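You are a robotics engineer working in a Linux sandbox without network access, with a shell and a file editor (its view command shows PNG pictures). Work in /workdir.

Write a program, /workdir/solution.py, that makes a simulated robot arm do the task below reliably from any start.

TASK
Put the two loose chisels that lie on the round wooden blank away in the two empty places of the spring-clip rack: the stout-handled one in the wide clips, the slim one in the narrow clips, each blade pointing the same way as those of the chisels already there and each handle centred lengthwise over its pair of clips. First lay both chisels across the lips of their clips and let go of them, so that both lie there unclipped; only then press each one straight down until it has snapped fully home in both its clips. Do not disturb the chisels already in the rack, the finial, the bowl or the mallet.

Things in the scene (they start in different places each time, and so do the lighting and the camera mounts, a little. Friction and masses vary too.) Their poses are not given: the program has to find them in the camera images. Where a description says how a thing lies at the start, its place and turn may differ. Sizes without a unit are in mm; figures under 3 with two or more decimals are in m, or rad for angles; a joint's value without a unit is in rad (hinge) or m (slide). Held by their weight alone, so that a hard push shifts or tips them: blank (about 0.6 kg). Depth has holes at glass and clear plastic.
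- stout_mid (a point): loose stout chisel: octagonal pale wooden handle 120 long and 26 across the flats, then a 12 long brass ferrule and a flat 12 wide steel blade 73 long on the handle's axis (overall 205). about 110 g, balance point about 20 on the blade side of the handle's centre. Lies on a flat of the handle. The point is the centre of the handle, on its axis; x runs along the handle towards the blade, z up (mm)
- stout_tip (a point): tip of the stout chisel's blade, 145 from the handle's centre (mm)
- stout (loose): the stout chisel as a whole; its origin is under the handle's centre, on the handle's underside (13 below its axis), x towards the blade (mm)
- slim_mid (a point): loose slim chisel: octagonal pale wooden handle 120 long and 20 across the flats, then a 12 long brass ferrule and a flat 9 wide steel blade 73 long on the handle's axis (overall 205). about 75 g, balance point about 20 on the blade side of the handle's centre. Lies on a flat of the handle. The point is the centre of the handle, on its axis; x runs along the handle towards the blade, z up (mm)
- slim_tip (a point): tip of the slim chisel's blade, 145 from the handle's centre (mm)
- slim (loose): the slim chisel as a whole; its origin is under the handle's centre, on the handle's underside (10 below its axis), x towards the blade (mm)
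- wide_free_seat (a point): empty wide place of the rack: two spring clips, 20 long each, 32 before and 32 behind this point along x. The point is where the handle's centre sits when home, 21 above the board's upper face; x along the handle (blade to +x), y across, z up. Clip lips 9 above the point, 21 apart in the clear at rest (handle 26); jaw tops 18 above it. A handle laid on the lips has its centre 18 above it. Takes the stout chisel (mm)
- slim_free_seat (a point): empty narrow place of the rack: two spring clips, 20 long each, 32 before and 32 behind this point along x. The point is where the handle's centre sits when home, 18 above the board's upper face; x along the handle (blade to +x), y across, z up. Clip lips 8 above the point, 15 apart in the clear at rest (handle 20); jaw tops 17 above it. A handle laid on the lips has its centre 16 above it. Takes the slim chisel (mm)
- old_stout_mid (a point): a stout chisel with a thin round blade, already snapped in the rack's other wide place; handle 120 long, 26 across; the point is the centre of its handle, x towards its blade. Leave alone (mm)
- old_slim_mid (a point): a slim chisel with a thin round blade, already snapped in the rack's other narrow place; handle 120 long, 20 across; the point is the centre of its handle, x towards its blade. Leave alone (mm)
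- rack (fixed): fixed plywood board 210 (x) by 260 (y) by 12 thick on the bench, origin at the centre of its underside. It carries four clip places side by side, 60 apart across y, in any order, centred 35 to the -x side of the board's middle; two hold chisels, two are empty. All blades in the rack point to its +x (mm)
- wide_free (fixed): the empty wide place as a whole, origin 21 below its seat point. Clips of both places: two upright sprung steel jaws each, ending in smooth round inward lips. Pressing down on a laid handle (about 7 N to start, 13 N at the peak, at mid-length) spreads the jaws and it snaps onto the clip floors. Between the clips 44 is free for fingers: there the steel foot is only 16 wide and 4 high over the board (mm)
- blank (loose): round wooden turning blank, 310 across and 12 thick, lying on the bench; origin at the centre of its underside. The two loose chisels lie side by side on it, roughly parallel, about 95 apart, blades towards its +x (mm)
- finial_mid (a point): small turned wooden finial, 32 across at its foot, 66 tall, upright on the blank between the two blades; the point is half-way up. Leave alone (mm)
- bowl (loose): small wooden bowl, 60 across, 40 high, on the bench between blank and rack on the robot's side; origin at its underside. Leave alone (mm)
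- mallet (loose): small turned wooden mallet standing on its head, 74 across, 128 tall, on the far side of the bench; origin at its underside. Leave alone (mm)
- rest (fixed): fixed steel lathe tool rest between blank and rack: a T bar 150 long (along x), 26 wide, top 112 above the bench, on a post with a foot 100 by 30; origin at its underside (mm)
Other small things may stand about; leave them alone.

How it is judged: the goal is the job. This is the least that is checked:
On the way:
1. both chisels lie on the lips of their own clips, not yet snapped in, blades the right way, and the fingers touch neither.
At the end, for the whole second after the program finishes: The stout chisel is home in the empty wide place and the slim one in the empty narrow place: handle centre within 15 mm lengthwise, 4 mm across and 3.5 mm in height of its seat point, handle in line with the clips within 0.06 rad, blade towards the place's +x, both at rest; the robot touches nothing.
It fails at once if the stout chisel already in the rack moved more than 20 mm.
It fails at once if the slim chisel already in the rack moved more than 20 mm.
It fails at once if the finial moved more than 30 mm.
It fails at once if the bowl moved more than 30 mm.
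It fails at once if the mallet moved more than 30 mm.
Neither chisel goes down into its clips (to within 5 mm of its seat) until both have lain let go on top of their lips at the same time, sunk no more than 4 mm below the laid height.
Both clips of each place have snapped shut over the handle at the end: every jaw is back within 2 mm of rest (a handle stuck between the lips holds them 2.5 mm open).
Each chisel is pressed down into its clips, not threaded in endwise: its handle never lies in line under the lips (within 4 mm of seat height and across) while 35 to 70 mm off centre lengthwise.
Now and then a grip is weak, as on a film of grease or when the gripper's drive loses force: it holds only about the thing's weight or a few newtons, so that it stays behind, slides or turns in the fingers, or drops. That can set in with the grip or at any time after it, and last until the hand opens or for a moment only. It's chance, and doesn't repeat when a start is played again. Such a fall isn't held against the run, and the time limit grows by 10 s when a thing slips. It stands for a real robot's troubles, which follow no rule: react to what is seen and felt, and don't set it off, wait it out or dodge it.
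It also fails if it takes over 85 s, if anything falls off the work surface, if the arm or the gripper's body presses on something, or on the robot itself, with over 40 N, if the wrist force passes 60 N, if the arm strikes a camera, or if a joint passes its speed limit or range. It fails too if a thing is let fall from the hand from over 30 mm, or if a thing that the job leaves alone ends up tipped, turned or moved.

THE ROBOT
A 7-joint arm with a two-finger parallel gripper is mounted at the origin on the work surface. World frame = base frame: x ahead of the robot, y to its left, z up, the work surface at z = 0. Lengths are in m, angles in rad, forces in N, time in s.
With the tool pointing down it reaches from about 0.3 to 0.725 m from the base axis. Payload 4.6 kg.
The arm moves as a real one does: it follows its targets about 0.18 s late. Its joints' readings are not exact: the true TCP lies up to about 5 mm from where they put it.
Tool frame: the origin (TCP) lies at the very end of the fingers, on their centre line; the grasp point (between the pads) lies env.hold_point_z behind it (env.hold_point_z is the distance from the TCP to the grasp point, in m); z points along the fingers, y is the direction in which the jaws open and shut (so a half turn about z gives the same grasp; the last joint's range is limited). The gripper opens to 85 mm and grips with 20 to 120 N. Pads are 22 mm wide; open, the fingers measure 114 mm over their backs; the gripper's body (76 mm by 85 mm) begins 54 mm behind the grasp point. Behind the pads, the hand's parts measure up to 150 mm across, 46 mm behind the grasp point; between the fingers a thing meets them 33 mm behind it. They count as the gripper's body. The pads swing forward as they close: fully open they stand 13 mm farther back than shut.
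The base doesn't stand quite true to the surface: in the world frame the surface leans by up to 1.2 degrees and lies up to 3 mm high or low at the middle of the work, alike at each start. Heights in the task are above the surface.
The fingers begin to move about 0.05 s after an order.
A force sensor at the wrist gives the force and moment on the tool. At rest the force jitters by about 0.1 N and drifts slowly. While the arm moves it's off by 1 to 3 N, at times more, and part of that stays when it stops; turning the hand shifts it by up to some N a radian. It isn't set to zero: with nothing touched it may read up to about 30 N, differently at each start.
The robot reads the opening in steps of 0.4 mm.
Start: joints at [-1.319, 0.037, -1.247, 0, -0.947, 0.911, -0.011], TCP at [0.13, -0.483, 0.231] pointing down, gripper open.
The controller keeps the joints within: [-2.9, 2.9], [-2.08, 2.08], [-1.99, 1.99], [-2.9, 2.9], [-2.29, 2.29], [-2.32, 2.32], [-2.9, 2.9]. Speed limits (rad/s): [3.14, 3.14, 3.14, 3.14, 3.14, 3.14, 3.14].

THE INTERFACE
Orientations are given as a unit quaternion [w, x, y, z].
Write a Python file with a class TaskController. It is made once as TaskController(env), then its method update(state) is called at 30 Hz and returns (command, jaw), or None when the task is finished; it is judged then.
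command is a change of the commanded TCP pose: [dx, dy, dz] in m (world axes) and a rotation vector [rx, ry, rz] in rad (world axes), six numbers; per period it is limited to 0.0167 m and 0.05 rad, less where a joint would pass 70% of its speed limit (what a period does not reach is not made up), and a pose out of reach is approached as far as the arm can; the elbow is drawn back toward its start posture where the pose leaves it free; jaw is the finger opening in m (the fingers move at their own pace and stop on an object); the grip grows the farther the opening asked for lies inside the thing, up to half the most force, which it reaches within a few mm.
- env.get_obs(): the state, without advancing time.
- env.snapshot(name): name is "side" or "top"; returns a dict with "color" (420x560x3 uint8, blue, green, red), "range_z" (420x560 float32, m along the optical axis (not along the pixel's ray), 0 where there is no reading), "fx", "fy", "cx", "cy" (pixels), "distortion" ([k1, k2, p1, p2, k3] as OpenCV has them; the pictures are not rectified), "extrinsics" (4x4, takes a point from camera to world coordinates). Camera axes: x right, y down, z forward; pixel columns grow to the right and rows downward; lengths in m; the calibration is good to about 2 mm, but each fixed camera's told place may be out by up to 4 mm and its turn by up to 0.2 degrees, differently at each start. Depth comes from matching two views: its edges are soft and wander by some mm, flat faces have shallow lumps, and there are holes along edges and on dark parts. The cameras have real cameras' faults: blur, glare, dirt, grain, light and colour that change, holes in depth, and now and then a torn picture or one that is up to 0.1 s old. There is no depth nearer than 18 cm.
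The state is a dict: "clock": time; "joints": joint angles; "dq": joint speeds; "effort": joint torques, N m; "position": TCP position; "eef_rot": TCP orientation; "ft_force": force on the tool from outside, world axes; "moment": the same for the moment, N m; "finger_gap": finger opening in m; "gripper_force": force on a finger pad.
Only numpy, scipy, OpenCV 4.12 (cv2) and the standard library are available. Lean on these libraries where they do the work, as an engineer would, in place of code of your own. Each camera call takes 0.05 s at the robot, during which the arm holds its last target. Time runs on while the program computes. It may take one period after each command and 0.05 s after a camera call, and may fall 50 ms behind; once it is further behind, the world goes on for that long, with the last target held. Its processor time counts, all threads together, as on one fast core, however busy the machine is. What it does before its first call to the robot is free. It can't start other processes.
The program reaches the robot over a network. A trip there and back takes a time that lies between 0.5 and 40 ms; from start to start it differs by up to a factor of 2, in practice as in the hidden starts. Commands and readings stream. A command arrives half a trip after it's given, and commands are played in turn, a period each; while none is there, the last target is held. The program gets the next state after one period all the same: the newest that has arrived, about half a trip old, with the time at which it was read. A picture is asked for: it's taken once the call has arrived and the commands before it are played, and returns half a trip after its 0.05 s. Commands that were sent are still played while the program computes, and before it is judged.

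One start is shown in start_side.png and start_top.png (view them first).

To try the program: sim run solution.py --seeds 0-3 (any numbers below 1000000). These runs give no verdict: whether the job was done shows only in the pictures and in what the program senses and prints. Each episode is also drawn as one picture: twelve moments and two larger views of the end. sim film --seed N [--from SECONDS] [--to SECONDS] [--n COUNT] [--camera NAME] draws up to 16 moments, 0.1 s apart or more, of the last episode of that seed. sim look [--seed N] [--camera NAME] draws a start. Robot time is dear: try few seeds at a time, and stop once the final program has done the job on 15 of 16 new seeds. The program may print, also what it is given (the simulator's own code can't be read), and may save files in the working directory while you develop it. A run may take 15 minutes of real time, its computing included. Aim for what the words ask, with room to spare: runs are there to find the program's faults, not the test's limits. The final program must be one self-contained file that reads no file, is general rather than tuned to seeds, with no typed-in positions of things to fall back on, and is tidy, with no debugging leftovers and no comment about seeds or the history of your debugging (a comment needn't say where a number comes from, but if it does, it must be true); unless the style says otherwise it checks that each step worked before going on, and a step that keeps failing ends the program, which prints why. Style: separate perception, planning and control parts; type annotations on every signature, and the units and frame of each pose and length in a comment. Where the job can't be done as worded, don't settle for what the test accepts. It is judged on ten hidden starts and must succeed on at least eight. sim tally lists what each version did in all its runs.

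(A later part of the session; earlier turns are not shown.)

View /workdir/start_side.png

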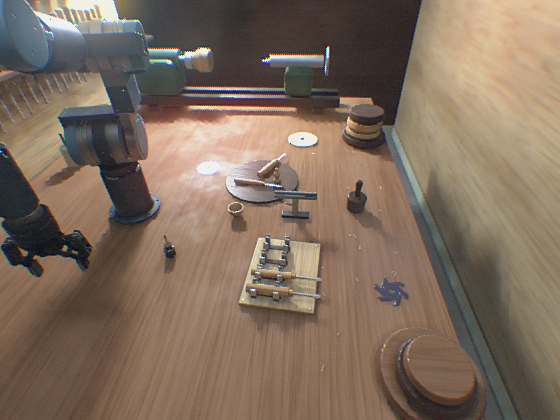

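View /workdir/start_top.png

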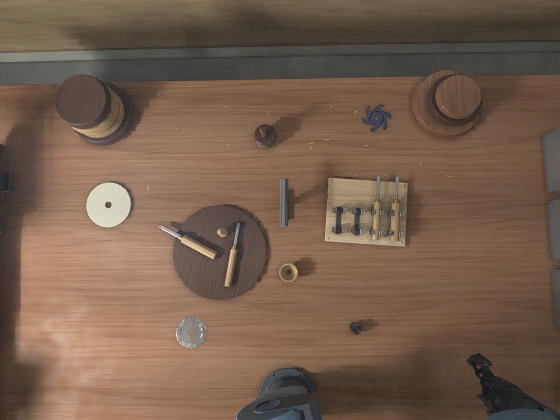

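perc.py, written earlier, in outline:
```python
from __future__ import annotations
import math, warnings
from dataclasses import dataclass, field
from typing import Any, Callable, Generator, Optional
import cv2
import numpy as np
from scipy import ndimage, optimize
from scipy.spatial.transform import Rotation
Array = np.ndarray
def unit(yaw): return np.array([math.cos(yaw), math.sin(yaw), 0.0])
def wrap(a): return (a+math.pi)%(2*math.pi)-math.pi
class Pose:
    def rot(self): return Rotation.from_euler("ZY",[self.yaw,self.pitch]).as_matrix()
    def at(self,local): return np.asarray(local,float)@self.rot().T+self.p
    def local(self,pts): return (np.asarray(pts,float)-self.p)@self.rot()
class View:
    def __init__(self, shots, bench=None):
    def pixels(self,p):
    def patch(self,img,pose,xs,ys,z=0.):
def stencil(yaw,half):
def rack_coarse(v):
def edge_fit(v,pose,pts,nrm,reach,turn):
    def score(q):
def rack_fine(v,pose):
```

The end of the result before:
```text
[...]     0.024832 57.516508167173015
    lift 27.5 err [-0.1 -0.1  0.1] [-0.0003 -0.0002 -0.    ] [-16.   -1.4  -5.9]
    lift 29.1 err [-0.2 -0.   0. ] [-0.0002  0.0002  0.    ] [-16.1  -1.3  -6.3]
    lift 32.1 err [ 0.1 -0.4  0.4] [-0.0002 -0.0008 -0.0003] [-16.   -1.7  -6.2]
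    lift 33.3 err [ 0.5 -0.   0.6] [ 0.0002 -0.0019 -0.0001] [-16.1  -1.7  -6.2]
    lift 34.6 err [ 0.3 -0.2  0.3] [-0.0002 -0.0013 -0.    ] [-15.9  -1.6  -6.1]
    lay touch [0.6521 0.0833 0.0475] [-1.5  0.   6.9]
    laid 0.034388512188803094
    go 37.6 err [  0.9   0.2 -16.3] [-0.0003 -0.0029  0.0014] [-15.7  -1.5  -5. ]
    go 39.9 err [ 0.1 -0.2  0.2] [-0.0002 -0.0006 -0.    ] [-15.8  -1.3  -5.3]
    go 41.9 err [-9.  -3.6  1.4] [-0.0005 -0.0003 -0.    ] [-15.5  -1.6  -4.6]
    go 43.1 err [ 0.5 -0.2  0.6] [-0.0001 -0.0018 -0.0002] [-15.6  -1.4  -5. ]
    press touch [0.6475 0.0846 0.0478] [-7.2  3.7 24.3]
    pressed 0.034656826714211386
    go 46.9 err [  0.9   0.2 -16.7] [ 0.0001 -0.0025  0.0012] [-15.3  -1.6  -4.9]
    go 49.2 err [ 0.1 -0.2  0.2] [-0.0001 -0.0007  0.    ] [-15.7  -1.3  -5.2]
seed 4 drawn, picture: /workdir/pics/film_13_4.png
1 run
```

```bash
cd /workdir; cat > l.py <<'E'
import pickle,numpy as np,cv2
np.set_printoptions(suppress=True,linewidth=200)
log,shots,B=pickle.load(open('data/exp.pkl','rb'))
for tag in('z','y+','lay','press'):
    L=[l for l in log if l[0]==tag];f0=L[0][4];m0=L[0][1]['moment']
    k=next(i for i,l in enumerate(L) if np.linalg.norm(l[4]-f0)>2.5)
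    print(tag)
    for l in L[:6:2]+L[k-5:(k+14 if tag!='press' else k+60)]:print(round(l[1]['clock'],2),(l[2]*1e3).round(1),(l[3]*1e3).round(1),(l[4]-f0).round(1),(l[1]['moment']-m0).round(3))
for l in [l for l in log if l[0] in('close','lift')][:130:4]:print(round(l[1]['clock'],2),(l[3]*1e3).round(1),l[4].round(2),l[1]['moment'].round(3),l[1]['finger_gap'],round(l[1]['gripper_force'],1))
rows=[]
for k,(t,s,p,R) in shots.items():rows.append(np.hstack([cv2.resize(t[0]['color'][130:330,130:430],None,fx=2,fy=2,interpolation=2),cv2.resize(s[0]['color'][110:310,130:430],None,fx=2,fy=2,interpolation=2),cv2.resize(cv2.applyColorMap(np.clip((1.33-t[0]['range_z'][130:330,130:430])*1000,0,255).astype(np.uint8),20)*(t[0]['range_z'][130:330,130:430,None]>0),None,fx=2,fy=2,interpolation=0)]))
cv2.imwrite('a.png',np.vstack(rows))
E
python3 l.py
```

View /workdir/a.png

View /workdir/pics/film_13_4.png

```text
z
6.23 [634.5  74.4  24.7] [634.8  74.4  25.3] [0. 0. 0.] [0. 0. 0.]
6.3 [634.5  74.4  24.2] [634.6  74.4  25.2] [-0.1 -0.   0.2] [-0.01  -0.008  0.003]
6.37 [634.5  74.4  23.7] [634.5  74.3  25. ] [-0.3 -0.1  0.3] [-0.017 -0.002 -0.002]
7.73 [634.5  74.4  12.7] [634.3  74.2  14.4] [ 0.   0.  -0.2] [ 0.001 -0.016 -0.006]
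7.77 [634.5  74.4  12.5] [634.3  74.2  14.1] [ 0.1  0.  -0.1] [ 0.01  -0.013 -0.003]
7.8 [634.5  74.4  12.2] [634.4  74.2  13.9] [ 0.3  0.1 -0.3] [ 0.006 -0.015 -0.002]
7.83 [634.5  74.4  11.9] [634.4  74.2  13.6] [ 0.3  0.1 -0.3] [ 0.002 -0.027  0.003]
7.87 [634.5  74.4  11.7] [634.4  74.2  13.4] [ 0.4  0.2 -0.1] [ 0.007 -0.021  0.001]
7.9 [634.5  74.4  11.4] [634.4  74.2  13.1] [-1.4 -0.2  9.8] [-0.285  0.381 -0.004]
7.93 [634.5  74.4  13.1] [634.4  74.2  13.1] [-3.2 -0.2 11.2] [-0.282  0.659 -0.02 ]
7.97 [634.5  74.4  13.1] [634.4  74.2  13.1] [-3.9 -0.3 14.2] [-0.303  0.838  0.003]
8.0 [634.5  74.4  13.1] [634.4  74.2  13.1] [-4.5  0.1 14.5] [-0.216  0.927  0.003]
8.03 [634.5  74.4  13.1] [634.4  74.2  13.1] [-4.4  0.3 14.5] [-0.197  0.931 -0.007]
8.07 [634.5  74.4  13.1] [634.5  74.2  13.1] [-4.4  0.2 14.4] [-0.2    0.94  -0.004]
8.1 [634.5  74.4  13.1] [634.4  74.2  13.1] [-4.5  0.2 14.4] [-0.195  0.935 -0.006]
8.13 [634.5  74.4  13.1] [634.4  74.2  13.1] [-4.4  0.2 14.3] [-0.19   0.942 -0.01 ]
8.17 [634.5  74.4  13.1] [634.4  74.2  13.1] [-4.5  0.2 14.4] [-0.195  0.936 -0.009]
8.2 [634.5  74.4  13.1] [634.4  74.2  13.1] [-4.4  0.2 14.4] [-0.195  0.945 -0.014]
8.23 [634.5  74.4  13.1] [634.4  74.2  13.1] [-4.4  0.2 14.4] [-0.203  0.946  0.   ]
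8.27 [634.5  74.4  13.1] [634.4  74.2  13.1] [-4.5  0.3 14.4] [-0.199  0.935 -0.004]
8.3 [634.5  74.4  13.1] [634.4  74.2  13.1] [-4.4  0.3 14.4] [-0.194  0.936  0.001]
8.33 [634.5  74.4  13.1] [634.4  74.2  13.1] [-3.9  0.4 13.5] [-0.179  0.822 -0.012]
y+
9.47 [634.5  74.5  14.6] [634.4  74.3  14.8] [0. 0. 0.] [0. 0. 0.]
9.53 [634.5  75.   14.6] [634.4  74.3  14.8] [-0.   0.   0.2] [ 0.004  0.013 -0.002]
9.6 [634.6  75.5  14.6] [634.5  74.3  15. ] [-0.  -0.1  0. ] [-0.011  0.002  0.007]
11.03 [636.6  86.8  14.6] [636.3  85.1  14.9] [-0.1  0.1  0.2] [-0.006  0.005  0.001]
11.07 [636.6  87.1  14.6] [636.4  85.4  14.9] [-0.   0.2  0.1] [-0.003  0.001 -0.006]
11.1 [636.7  87.3  14.6] [636.4  85.7  14.9] [-0.2  0.2 -0. ] [-0.003 -0.001  0.001]
11.13 [636.7  87.6  14.6] [636.5  85.9  14.9] [-0.2  0.2  0.2] [-0.002  0.007  0.003]
11.17 [636.8  87.9  14.6] [636.5  86.2  14.9] [-0.2 -0.5  0.2] [-0.111  0.024  0.013]
11.2 [636.8  88.1  14.6] [636.5  86.3  14.9] [-0.3 -5.   0.6] [-1.004  0.031  0.05 ]
11.23 [636.5  86.4  14.6] [636.5  86.4  14.9] [-0.4 -7.   1. ] [-1.393  0.076  0.061]
11.27 [636.5  86.4  14.6] [636.5  86.4  14.9] [-0.6 -7.5  1.2] [-1.5    0.122  0.061]
11.3 [636.5  86.4  14.6] [636.6  86.4  14.9] [-0.9 -6.3  1. ] [-1.233  0.131  0.05 ]
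11.33 [636.5  86.4  14.6] [636.6  86.4  14.9] [-0.8 -5.9  0.9] [-1.176  0.14   0.048]
11.37 [636.5  86.4  14.6] [636.5  86.4  14.9] [-1.  -5.8  1. ] [-1.166  0.137  0.046]
11.4 [636.5  86.4  14.6] [636.6  86.4  14.9] [-0.9 -5.8  0.9] [-1.165  0.147  0.049]
11.43 [636.5  86.4  14.6] [636.6  86.4  14.9] [-0.9 -5.9  0.9] [-1.177  0.136  0.055]
11.47 [636.5  86.4  14.6] [636.5  86.4  14.9] [-1.  -5.8  1. ] [-1.149  0.139  0.036]
11.5 [636.5  86.4  14.6] [636.5  86.4  14.9] [-0.8 -5.3  0.8] [-1.055  0.144  0.043]
11.53 [636.5  86.4  14.6] [636.6  86.4  14.9] [-1.1 -5.   0.7] [-1.022  0.163  0.033]
11.57 [636.5  86.4  14.6] [636.5  86.3  14.9] [-1.1 -5.1  0.8] [-1.018  0.175  0.045]
11.6 [636.5  86.4  14.6] [636.6  86.3  14.9] [-1.1 -5.1  0.8] [-1.02   0.169  0.036]
11.63 [636.5  86.4  14.6] [636.6  86.3  14.9] [-1.2 -5.   0.7] [-1.008  0.179  0.038]
lay
34.63 [652.2  83.6  52.9] [652.5  83.4  53.4] [0. 0. 0.] [0. 0. 0.]
34.7 [652.2  83.6  52.3] [652.5  83.4  53.3] [-0.  -0.1  0. ] [ 0.007  0.002 -0.002]
34.77 [652.2  83.6  51.8] [652.4  83.4  53.1] [-0.1  0.1 -0.2] [0.003 0.019 0.002]
35.33 [652.2  83.6  47.3] [652.2  83.3  49. ] [ 0.1 -0.2 -0.3] [ 0.001 -0.     0.005]
35.37 [652.2  83.6  47. ] [652.1  83.3  48.7] [-0.2 -0.1 -0.2] [0.002 0.002 0.01 ]
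35.4 [652.2  83.6  46.7] [652.1  83.3  48.4] [-0.1 -0.1 -0.2] [0.003 0.006 0.009]
35.43 [652.2  83.6  46.5] [652.1  83.3  48.1] [-0.  -0.2 -0.2] [ 0.01  -0.004  0.004]
35.47 [652.2  83.6  46.2] [652.1  83.3  47.9] [-0.  -0.1 -0.2] [0.001 0.007 0.004]
35.5 [652.2  83.6  45.9] [652.1  83.3  47.6] [0.1 0.3 2.8] [0.044 0.001 0.01 ]
35.53 [652.2  83.6  45.7] [652.1  83.3  47.5] [-1.5  0.   6.8] [0.044 0.282 0.035]
35.57 [652.2  83.6  47.5] [652.2  83.3  47.5] [-2.1  0.1  8.8] [0.04  0.393 0.036]
35.6 [652.2  83.6  47.5] [652.2  83.4  47.4] [-3.  -0.  11.4] [0.048 0.565 0.054]
35.63 [652.2  83.6  47.5] [652.2  83.4  47.4] [-2.6 -0.1 11.1] [0.02  0.491 0.03 ]
35.67 [652.2  83.6  47.5] [652.3  83.4  47.4] [-1.9 -0.2 10.7] [0.013 0.366 0.03 ]
35.7 [652.2  83.6  47.5] [652.2  83.3  47.4] [-1.8 -0.2 10.9] [0.004 0.336 0.042]
35.73 [652.2  83.6  47.5] [652.2  83.4  47.4] [-1.8 -0.2 10.9] [0.009 0.328 0.028]
35.77 [652.2  83.6  47.5] [652.2  83.4  47.4] [-1.9 -0.1 10.8] [0.012 0.323 0.032]
35.8 [652.2  83.6  47.5] [652.2  83.4  47.4] [-1.8 -0.1 10.9] [0.006 0.327 0.03 ]
35.83 [652.2  83.6  47.5] [652.2  83.4  47.4] [-1.8 -0.  11. ] [0.005 0.329 0.029]
35.87 [652.2  83.6  47.5] [652.3  83.4  47.4] [-1.9 -0.2 10.9] [0.001 0.323 0.029]
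35.9 [652.2  83.6  47.5] [652.2  83.4  47.4] [-1.9 -0.2 11. ] [-0.005  0.324  0.029]
35.93 [652.2  83.6  47.5] [652.3  83.4  47.4] [-1.8 -0.2 10.9] [0.012 0.325 0.038]
press
43.13 [647.3  84.4  72.7] [647.8  84.2  73.7] [0. 0. 0.] [0. 0. 0.]
43.2 [647.3  84.4  71.9] [647.8  84.3  73.6] [-0.1  0.1 -0.1] [ 0.007 -0.007 -0.009]
43.27 [647.3  84.4  71.1] [647.7  84.2  73.3] [-0.1 -0.2 -0.2] [ 0.012 -0.    -0.001]
43.77 [647.3  84.4  65.1] [647.1  84.2  67.5] [-0.2 -0.  -0.2] [ 0.008 -0.004  0.002]
43.8 [647.3  84.4  64.7] [647.1  84.2  67.1] [-0.  -0.1 -0. ] [ 0.011 -0.004  0.001]
43.83 [647.3  84.4  64.3] [647.   84.2  66.7] [0.1 0.  0.1] [0.015 0.001 0.001]
43.87 [647.3  84.4  63.9] [647.   84.2  66.3] [-0.1 -0.2 -0.2] [0.007 0.003 0.005]
43.9 [647.3  84.4  63.5] [647.   84.2  65.9] [ 0.2 -0.4  1.1] [-0.042 -0.051  0.011]
43.93 [647.3  84.4  63.1] [647.   84.2  65.6] [-0.1  0.4  4. ] [ 0.074 -0.021  0.003]
43.97 [647.3  84.4  62.7] [647.1  84.2  65.3] [-0.   0.3  4.5] [0.041 0.03  0.002]
44.0 [647.3  84.4  62.3] [647.2  84.3  65.1] [-0.1  0.4  4.9] [ 0.078  0.021 -0.   ]
44.03 [647.3  84.4  61.9] [647.4  84.3  64.7] [-0.2  0.7  5.3] [ 0.117 -0.006 -0.003]
44.07 [647.3  84.4  61.5] [647.4  84.3  64.4] [0.2 1.1 5.6] [ 0.132 -0.048  0.003]
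44.1 [647.3  84.4  61.1] [647.5  84.3  64. ] [0.5 1.2 5.9] [ 0.178 -0.07  -0.008]
44.13 [647.3  84.4  60.7] [647.6  84.4  63.6] [0.5 1.1 6.2] [ 0.199 -0.082  0.004]
44.17 [647.3  84.4  60.3] [647.6  84.4  63.3] [0.6 1.3 6.7] [ 0.223 -0.098  0.003]
44.2 [647.3  84.4  59.9] [647.6  84.4  62.9] [0.3 1.  6.8] [ 0.232 -0.08  -0.003]
44.23 [647.3  84.4  59.5] [647.7  84.4  62.5] [0.3 1.5 6.5] [ 0.223 -0.089  0.007]
44.27 [647.3  84.4  59.1] [647.7  84.4  62.1] [0.1 1.3 7. ] [ 0.234 -0.086 -0.002]
44.3 [647.3  84.4  58.7] [647.7  84.4  61.8] [-0.   1.5  7.1] [ 0.223 -0.055  0.006]
44.33 [647.3  84.4  58.3] [647.7  84.5  61.4] [-0.2  1.2  7.6] [ 0.213 -0.052 -0.002]
44.37 [647.3  84.4  57.9] [647.7  84.5  61. ] [-0.   1.3  8. ] [ 0.206 -0.061  0.003]
44.4 [647.3  84.4  57.5] [647.7  84.5  60.6] [-0.1  1.5  8.3] [ 0.204 -0.051 -0.008]
44.43 [647.3  84.4  57.1] [647.8  84.5  60.3] [0.1 1.5 8.1] [ 0.246 -0.096 -0.011]
44.47 [647.3  84.4  56.7] [647.8  84.5  59.9] [0.4 1.8 8.2] [ 0.266 -0.119 -0.007]
44.5 [647.3  84.4  56.3] [647.8  84.5  59.5] [0.6 1.9 6.5] [ 0.324 -0.163 -0.016]
44.53 [647.3  84.4  55.9] [647.8  84.5  59. ] [1.2 1.8 6. ] [ 0.354 -0.28   0.007]
44.57 [647.3  84.4  55.5] [647.9  84.5  58.6] [1.  2.4 5.6] [ 0.434 -0.246 -0.013]
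44.6 [647.3  84.4  55.1] [647.8  84.6  58.1] [1.4 2.4 5.5] [ 0.467 -0.267 -0.01 ]
44.63 [647.3  84.4  54.7] [647.8  84.6  57.7] [1.2 2.7 5.7] [ 0.514 -0.253  0.001]
44.67 [647.3  84.4  54.3] [647.8  84.7  57.3] [1.7 2.7 4.8] [ 0.521 -0.321 -0.004]
44.7 [647.3  84.4  53.9] [647.8  84.7  56.8] [1.8 3.1 3.8] [ 0.613 -0.386 -0.005]
44.73 [647.3  84.4  53.5] [647.7  84.7  56.4] [1.5 2.7 2.6] [ 0.511 -0.332 -0.004]
44.77 [647.3  84.4  53.1] [647.5  84.7  55.8] [0.7 0.6 0.6] [ 0.178 -0.152 -0.002]
44.8 [647.3  84.4  52.7] [647.3  84.6  55.2] [ 1.5 -0.2  4. ] [-0.036 -0.354  0.004]
44.83 [647.3  84.4  52.3] [647.3  84.6  54.8] [0.3 0.1 6.2] [-0.003 -0.055 -0.003]
44.87 [647.3  84.4  51.9] [647.2  84.6  54.5] [-1.   0.4  7.6] [0.048 0.162 0.004]
44.9 [647.3  84.4  51.5] [647.2  84.6  54.2] [-1.5  0.8  8.2] [ 0.1    0.264 -0.001]
44.93 [647.3  84.4  51.1] [647.1  84.6  53.9] [-1.8  1.2  6.2] [ 0.22   0.247 -0.01 ]
44.97 [647.3  84.4  50.7] [647.2  84.5  53.4] [1.2 0.2 6. ] [ 0.031 -0.298 -0.006]
45.0 [647.3  84.4  50.3] [647.4  84.6  53. ] [-0.1  1.   8.9] [ 0.117 -0.022 -0.005]
45.03 [647.3  84.4  49.9] [647.5  84.6  52.8] [-0.8  0.6 12. ] [ 0.019  0.113 -0.008]
45.07 [647.3  84.4  49.5] [647.5  84.6  52.6] [-1.5  2.2  6.8] [ 0.396  0.268 -0.022]
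45.1 [647.3  84.4  49.1] [647.4  84.6  52.1] [0.4 3.3 3.8] [ 0.476 -0.069 -0.024]
45.13 [647.3  84.4  48.7] [647.3  84.5  51.4] [0.2 2.  1.2] [ 0.337 -0.068 -0.01 ]
45.17 [647.3  84.4  48.3] [647.   84.5  50.7] [-0.3 -0.1 -0.4] [-0.013  0.006 -0.   ]
45.2 [647.3  84.4  47.9] [646.8  84.5  50.1] [-0.9  0.   0.1] [ 0.013  0.025 -0.003]
45.23 [647.3  84.4  47.5] [646.7  84.4  49.6] [-0.7 -0.2  0. ] [-0.009  0.017  0.007]
45.27 [647.3  84.4  47.1] [646.8  84.4  49.2] [-0.6 -0.2  0. ] [ 0.     0.016 -0.003]
45.3 [647.3  84.4  46.7] [646.8  84.4  48.8] [-1.2 -0.5  3.3] [-0.088  0.18  -0.001]
45.33 [647.3  84.4  46.3] [646.9  84.4  48.6] [-2.5 -0.1  7.3] [-0.02   0.437 -0.003]
45.37 [647.3  84.4  45.9] [647.   84.4  48.5] [-3.9  0.4 10.4] [ 0.065  0.693 -0.006]
45.4 [647.3  84.4  45.5] [647.   84.4  48.3] [-5.   0.6 13.7] [ 0.106  0.923 -0.007]
45.43 [647.3  84.4  45.1] [647.1  84.5  48.2] [-5.8  1.1 16.9] [ 0.141  1.083 -0.005]
45.47 [647.3  84.4  44.7] [647.2  84.5  48.1] [-6.6  1.9 19.5] [ 0.29   1.204 -0.007]
45.5 [647.3  84.4  44.3] [647.3  84.5  47.9] [-7.  3. 22.] [ 0.479  1.322 -0.01 ]
45.53 [647.3  84.4  43.9] [647.5  84.6  47.8] [-7.2  3.8 24.5] [ 0.651  1.38  -0.017]
45.57 [647.3  84.4  47.8] [647.6  84.6  47.6] [-7.5  4.7 26. ] [ 0.813  1.397 -0.015]
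45.6 [647.3  84.4  47.8] [647.8  84.7  47.5] [-7.6  5.9 27.6] [ 0.992  1.41  -0.029]
45.63 [647.3  84.4  47.8] [647.9  84.8  47.4] [-6.5  5.3 24.8] [ 0.906  1.207 -0.018]
45.67 [647.3  84.4  47.8] [647.9  84.8  47.4] [-5.6  5.2 24.4] [ 0.886  1.042 -0.011]
45.7 [647.3  84.4  47.8] [647.9  84.8  47.4] [-5.8  5.  23.4] [ 0.895  1.066 -0.018]
45.73 [647.3  84.4  47.8] [647.9  84.8  47.5] [-6.5  5.1 21.6] [ 0.865  1.224 -0.016]
45.77 [647.3  84.4  47.8] [648.   84.8  47.6] [-5.9  4.7 19.8] [ 0.806  1.089 -0.018]
45.8 [647.3  84.4  47.8] [647.9  84.8  47.6] [-5.4  4.3 18.2] [ 0.779  0.994 -0.013]
45.83 [647.3  84.4  47.8] [647.9  84.8  47.6] [-5.1  4.4 17.3] [ 0.766  0.944 -0.012]
45.87 [647.3  84.4  47.8] [647.9  84.8  47.6] [-4.7  4.1 16.5] [ 0.743  0.875 -0.02 ]
45.9 [647.3  84.4  47.8] [647.9  84.8  47.7] [-4.5  4.2 16. ] [ 0.737  0.807 -0.022]
25.3 [ 541.1 -229.6   14.8] [-16.38  -1.56  -5.46] [-0.097  0.457  0.094] 0.050052 0.1
25.43 [ 541.1 -229.7   14.9] [-16.65  -1.74  -4.73] [-0.129  0.522  0.092] 0.035308 0.2
25.57 [ 541.3 -229.9   15.3] [-16.16  -1.49  -5.89] [-0.065  0.44   0.09 ] 0.024832 57.5
25.7 [ 541.3 -229.9   15.3] [-15.94  -1.38  -5.91] [-0.063  0.406  0.078] 0.024832 57.5
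25.83 [ 541.3 -229.9   15.3] [-15.99  -1.3   -5.95] [-0.068  0.414  0.068] 0.024832 57.5
25.97 [ 541.2 -229.9   15.3] [-15.92  -1.32  -5.85] [-0.071  0.42   0.08 ] 0.024832 57.5
26.1 [ 541.2 -229.9   15.3] [-16.03  -1.33  -5.88] [-0.074  0.422  0.079] 0.024832 57.5
26.23 [ 541.2 -229.9   15.3] [-15.88  -1.23  -5.76] [-0.073  0.411  0.08 ] 0.024832 57.5
26.37 [ 541.2 -229.9   15.3] [-16.01  -1.42  -5.88] [-0.094  0.408  0.08 ] 0.024832 57.5
26.5 [ 541.2 -229.9   15.3] [-16.02  -1.36  -5.91] [-0.085  0.413  0.087] 0.024832 57.5
26.63 [ 540.8 -229.8   15.4] [-15.88  -1.36  -6.95] [-0.101  0.398  0.088] 0.024832 57.5
26.77 [ 540.  -229.4   24.6] [-15.73  -1.38  -7.62] [-0.096  0.413  0.09 ] 0.024832 57.6
26.9 [ 541.  -229.8   42.1] [-16.56  -1.18  -5.15] [-0.093  0.408  0.084] 0.024832 57.6
27.03 [ 541.4 -229.9   52.1] [-16.09  -1.25  -5.58] [-0.094  0.419  0.083] 0.024832 57.6
27.17 [ 541.  -229.8   54.1] [-16.02  -1.09  -6.  ] [-0.097  0.415  0.087] 0.024832 57.6
27.3 [ 540.9 -229.7   54.5] [-16.    -1.28  -5.89] [-0.083  0.412  0.081] 0.024832 57.6
27.43 [ 540.9 -229.7   54.7] [-15.76  -1.21  -5.92] [-0.096  0.41   0.086] 0.024832 57.6
27.9 [ 541.  -229.8   54.9] [-15.98  -1.34  -5.89] [-0.092  0.414  0.075] 0.024832 57.6
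28.03 [ 540.7 -229.6   59.4] [-16.25  -1.82  -7.48] [-0.105  0.418  0.09 ] 0.024832 57.6
28.17 [ 540.8 -229.7   77.8] [-16.4   -1.07  -7.47] [-0.091  0.419  0.082] 0.024832 57.6
28.3 [ 541.4 -229.9  107.5] [-16.55  -2.34  -5.82] [-0.113  0.429  0.086] 0.024832 57.6
28.43 [ 541.7 -230.1  137.9] [-15.52  -0.85  -5.13] [-0.099  0.437  0.081] 0.024832 57.6
28.57 [ 541.8 -230.1  157.6] [-16.41  -1.33  -5.02] [-0.099  0.43   0.09 ] 0.024832 57.6
28.7 [ 541.2 -229.9  163.2] [-16.18  -1.58  -5.79] [-0.091  0.419  0.084] 0.024832 57.6
28.83 [ 540.9 -229.7  164.2] [-16.13  -1.46  -6.15] [-0.106  0.415  0.085] 0.024832 57.6
28.97 [ 540.8 -229.7  164.5] [-16.26  -1.44  -6.15] [-0.089  0.418  0.089] 0.024832 57.6
29.43 [ 540.7 -229.7  164.8] [-16.2   -1.27  -6.35] [-0.097  0.421  0.082] 0.024832 57.6
29.57 [ 540.8 -229.7  164.9] [-16.37  -1.59  -6.51] [-0.11   0.425  0.086] 0.024832 57.6
29.7 [ 542.2 -226.8  165.4] [-15.9   -1.82  -6.19] [-0.124  0.433  0.091] 0.024832 57.6
29.83 [ 545.9 -217.9  166. ] [-15.87  -2.2   -6.08] [-0.129  0.433  0.08 ] 0.024832 57.6
29.97 [ 551.1 -203.1  166.1] [-15.92  -2.17  -6.01] [-0.126  0.415  0.079] 0.024832 57.6
30.1 [ 558. -183.  166.] [-16.7   -2.16  -6.05] [-0.124  0.419  0.065] 0.024832 57.6
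30.23 [ 566.  -158.2  166.7] [-15.77  -1.71  -6.46] [-0.098  0.423  0.052] 0.024832 57.6
```

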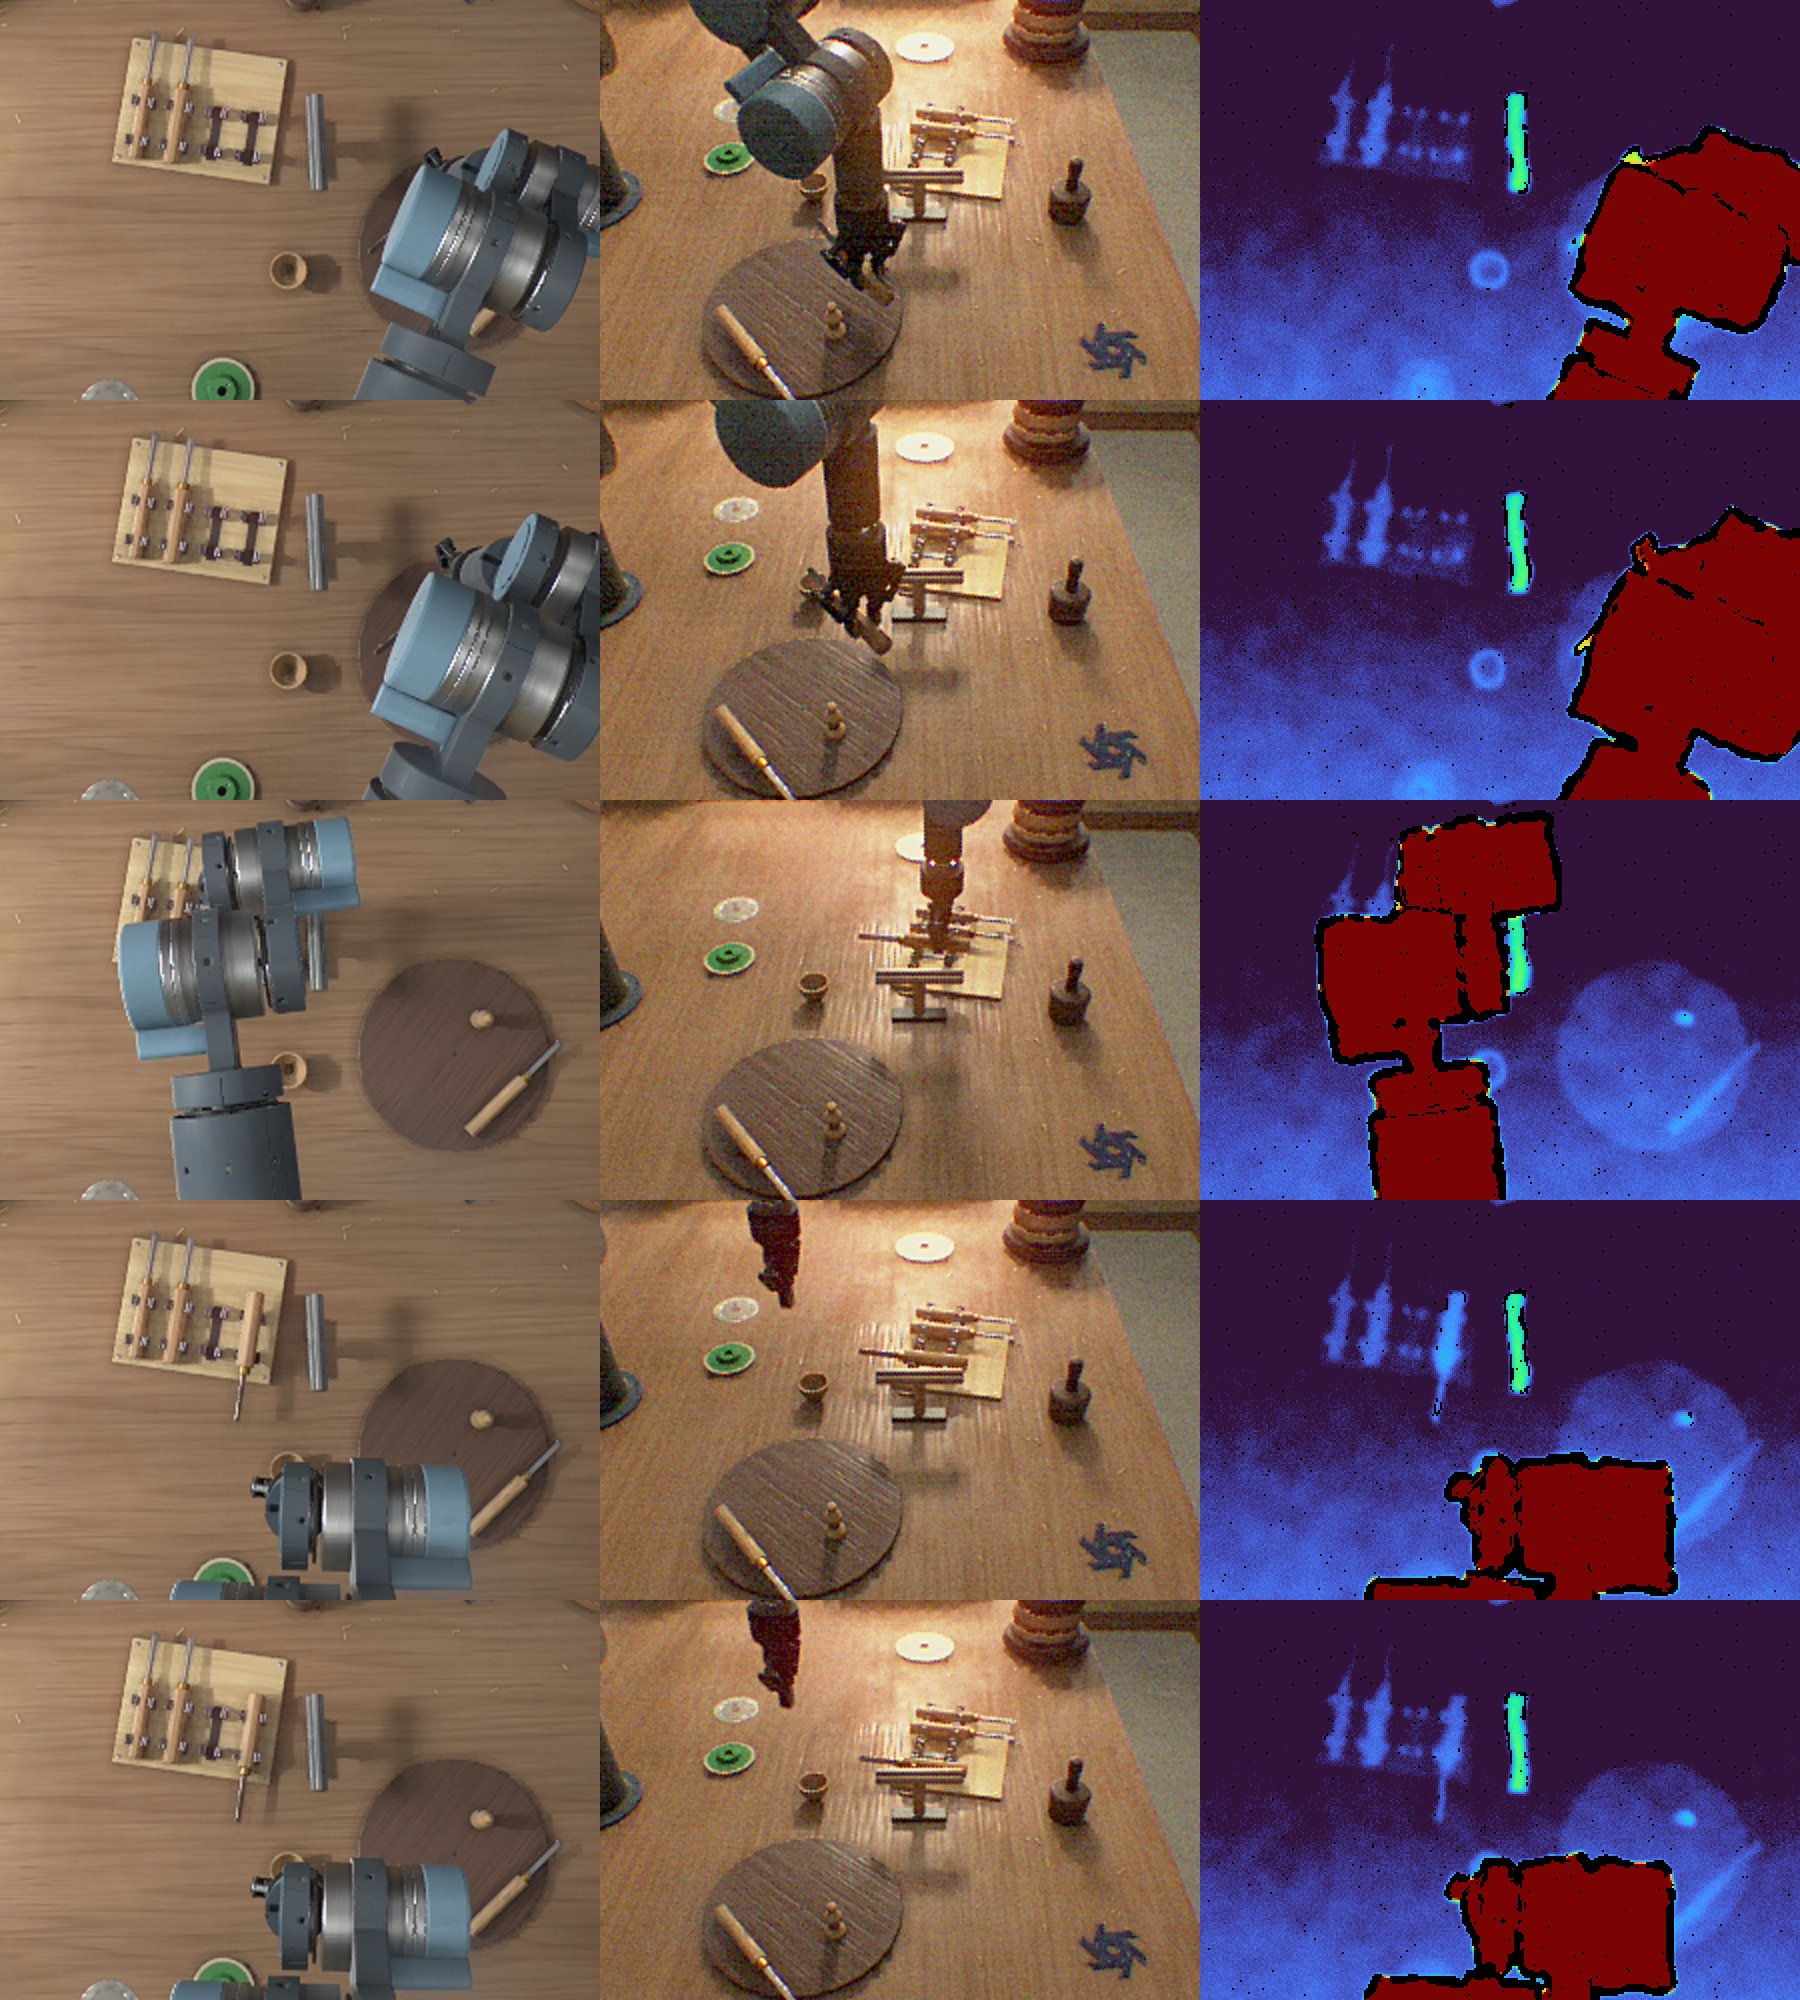

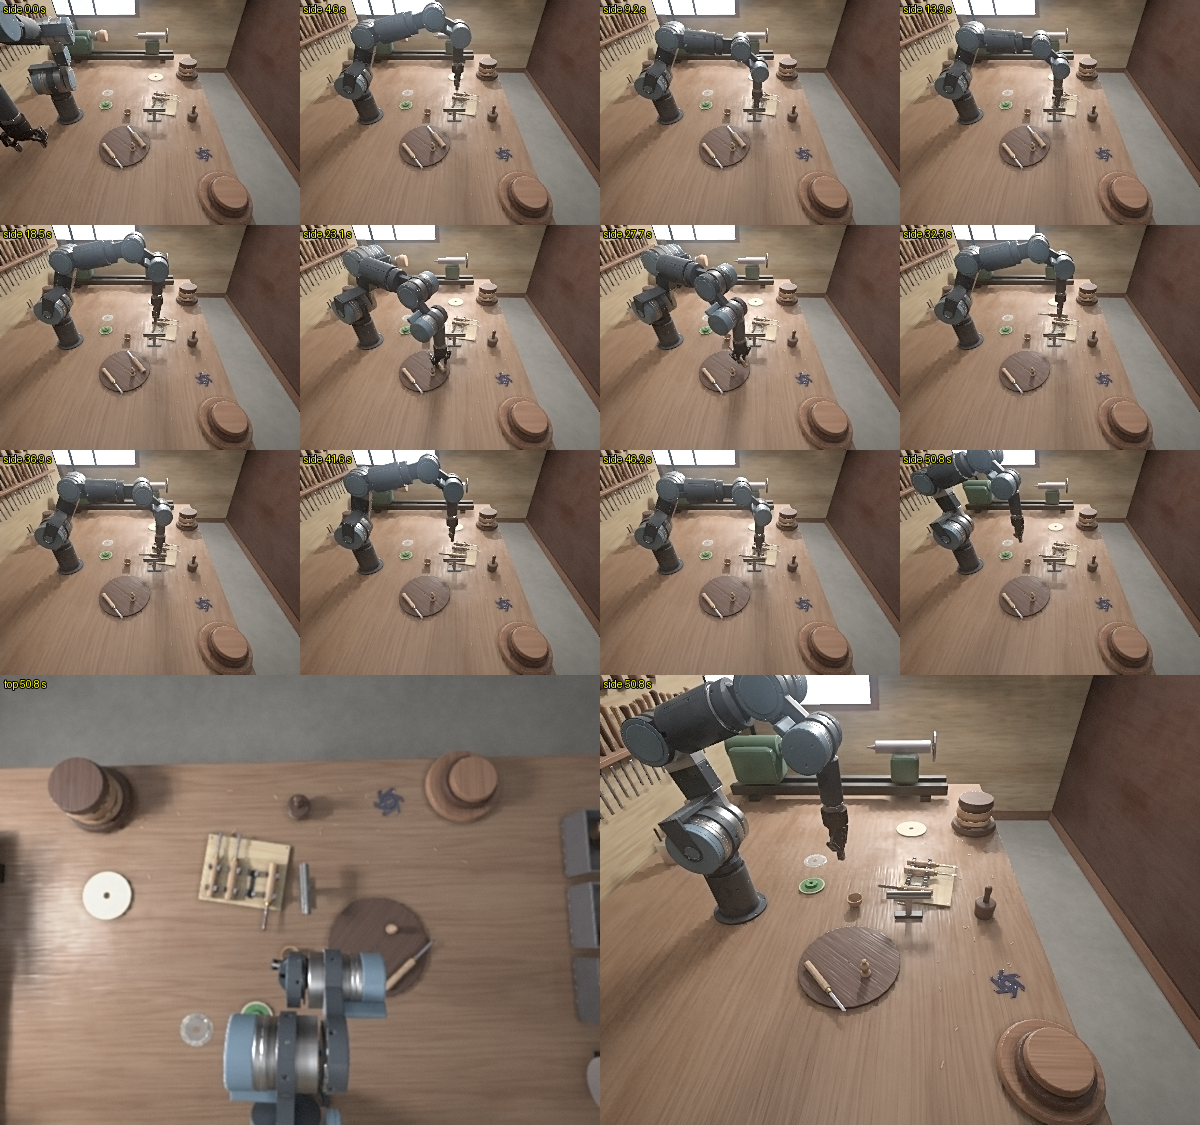

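```bash
cd /workdir; cp data/exp.pkl data/exp0.pkl; cat > l2.py <<'E'
from perc import *
import pickle
np.set_printoptions(suppress=True,linewidth=200)
log,shots,B=pickle.load(open('data/exp0.pkl','rb'))
rows=[]
for k in('low','high','over'):
    t,s,p,R=shots[k];v=View(s,B);P=Pose(p,math.atan2(R[1,0],R[0,0]))
    l=P.local(v.points[v.valid]);m=(abs(l[:,1])<.025)
    im=np.full((500,700,3),255,np.uint8)
    for q in l[m]:cv2.circle(im,(int(350+q[0]*2000),int(300-q[2]*2000)),2,(int(127+q[1]*5000),0,int(127-q[1]*5000)),-1)
    cv2.line(im,(0,280),(700,280),(0,200,0))
    u,w=v.pixels(p);u,w=int(u),int(w);sl=np.s_[w-50:w+50,u-50:u+50]
    z=s[0]['range_z'][sl];zi=cv2.applyColorMap(np.clip((z-z[z>0].min())*500,0,255).astype(np.uint8),20)*(z[...,None]>0)
    rows.append(np.hstack([im,cv2.resize(zi,(500,500),interpolation=0),cv2.resize(s[0]['color'][sl],(500,500),interpolation=2)]))
cv2.imwrite('a.png',np.vstack(rows))
Q=np.array([l[1]['joints'] for l in log]);X=np.array([l[1]['position'] for l in log])
print(Q.min(0),Q.max(0))
for l in log[::90]:
    R=Rotation.from_quat(np.roll(l[1]['eef_rot'],-1)).as_matrix();q=l[1]['joints'];p=l[1]['position']
    print(q.round(3),p.round(3),round(math.atan2(p[1],p[0])-q[0],3),round(wrap(q[0]-q[6]-math.atan2(R[1,0],R[0,0])),3))
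a=[Q[:,1],Q[:,1]-Q[:,2],Q[:,1]-Q[:,2]-Q[:,4],Q[:,1]-Q[:,2]-Q[:,4]+Q[:,5]]
A=np.c_[np.array([np.sin(x) for x in a[:3]]+[np.cos(x) for x in a[:3]]).T,np.ones(len(Q))]
for y in(X[:,0]*np.cos(Q[:,0])+X[:,1]*np.sin(Q[:,0]),X[:,2]):c=np.linalg.lstsq(A,y,rcond=None)[0];print(c.round(3),(A@c-y).std())
E
python3 l2.py
```

View /workdir/a.png

```text
[-1.31931818 -0.25539309 -1.52062172  0.00003621 -1.10517187  0.69378385 -0.01130384] [ 0.11140169  0.61238789 -0.79799415  0.02137295 -0.64351433  1.10148359  0.52335825]
[-1.319  0.037 -1.247  0.    -0.947  0.911 -0.011] [ 0.13  -0.483  0.231] 0.011 0.0
[ 0.032  0.371 -0.984  0.018 -0.774  1.019  0.282] [0.602 0.033 0.197] 0.023 -0.004
[ 0.092  0.563 -1.126  0.021 -0.654  0.804  0.26 ] [0.635 0.074 0.018] 0.024 0.002
[ 0.093  0.573 -1.131  0.021 -0.658  0.786  0.259] [0.635 0.074 0.009] 0.024 0.003
[ 0.11   0.584 -1.116  0.021 -0.656  0.792  0.277] [0.637 0.086 0.01 ] 0.023 0.003
[ 0.105  0.61  -1.059  0.021 -0.647  0.832  0.273] [0.648 0.084 0.022] 0.023 0.002
[ 0.01   0.463 -0.941  0.021 -0.735  1.01   0.33 ] [0.629 0.022 0.166] 0.024 -0.004
[-0.424  0.418 -1.302  0.015 -0.723  0.714  0.523] [ 0.541 -0.23   0.016] 0.021 0.002
[-0.423  0.432 -1.316  0.015 -0.714  0.694  0.523] [ 0.541 -0.23   0.001] 0.021 0.003
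[-0.424  0.394 -1.269  0.015 -0.744  0.75   0.523] [ 0.541 -0.231  0.044] 0.021 0.001
[ 0.052  0.513 -0.885  0.021 -0.702  1.048  0.303] [0.642 0.048 0.166] 0.023 -0.004
[ 0.103  0.602 -1.017  0.021 -0.644  0.884  0.272] [0.653 0.082 0.048] 0.023 0.001
[ 0.1    0.567 -0.846  0.021 -0.681  1.052  0.271] [0.654 0.081 0.154] 0.023 -0.003
[-0.008 -0.107 -1.424  0.021 -1.022  0.81   0.168] [0.451 0.012 0.206] 0.034 -0.005
[ 0.104  0.577 -1.022  0.021 -0.658  0.891  0.274] [0.647 0.083 0.06 ] 0.023 0.0
[ 0.101  0.549 -0.855  0.021 -0.69   1.052  0.273] [0.65  0.081 0.16 ] 0.023 -0.004
[ 0.254  0.225  0.302 -0.016 -0.051 -0.059  0.031] 0.0005493612510950302
[-0.     0.    -0.     0.278  0.396  0.14  -0.073] 7.949215517533418e-06
```

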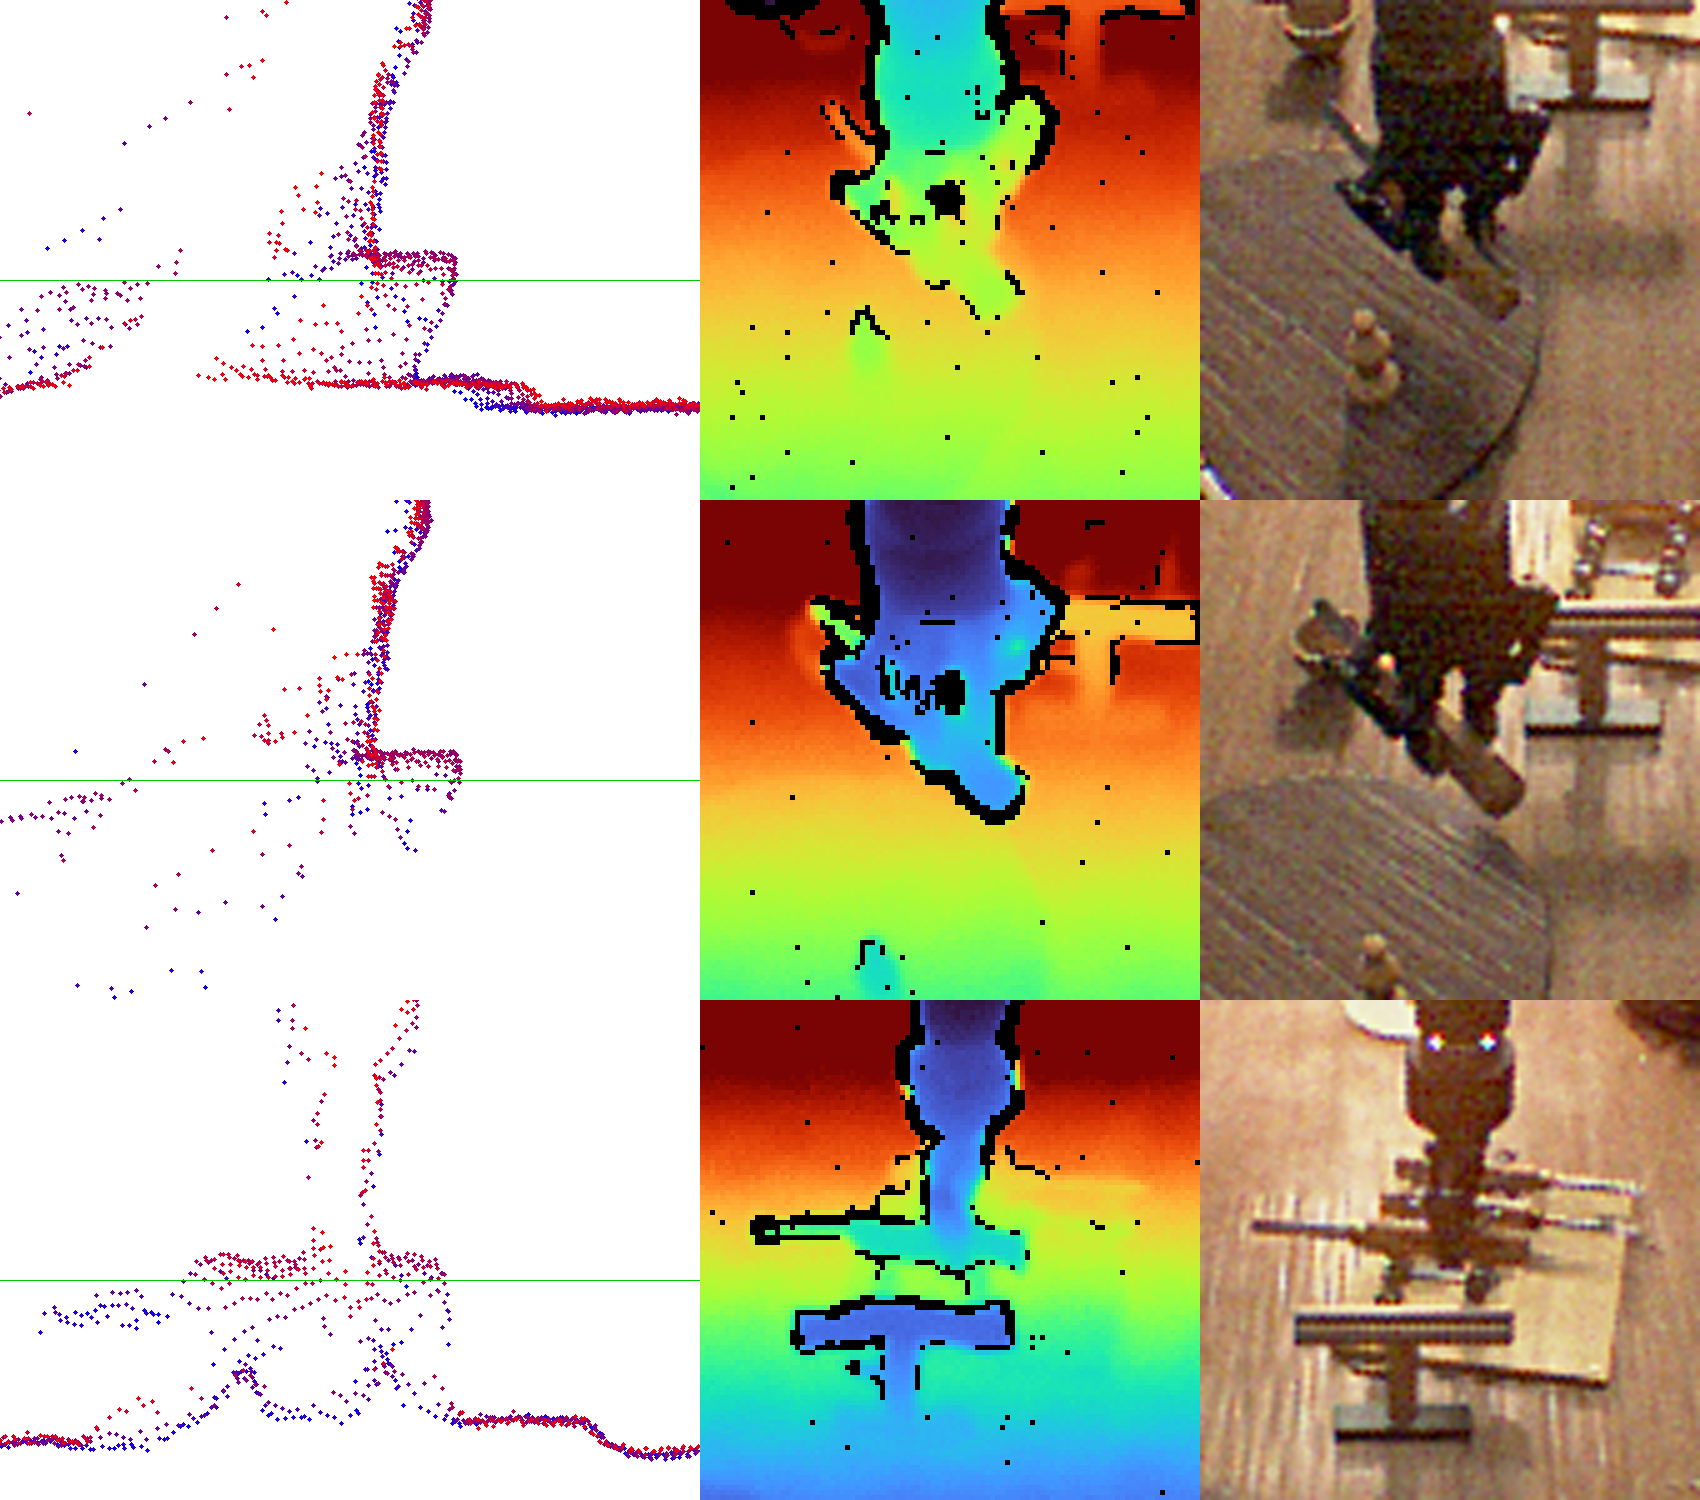

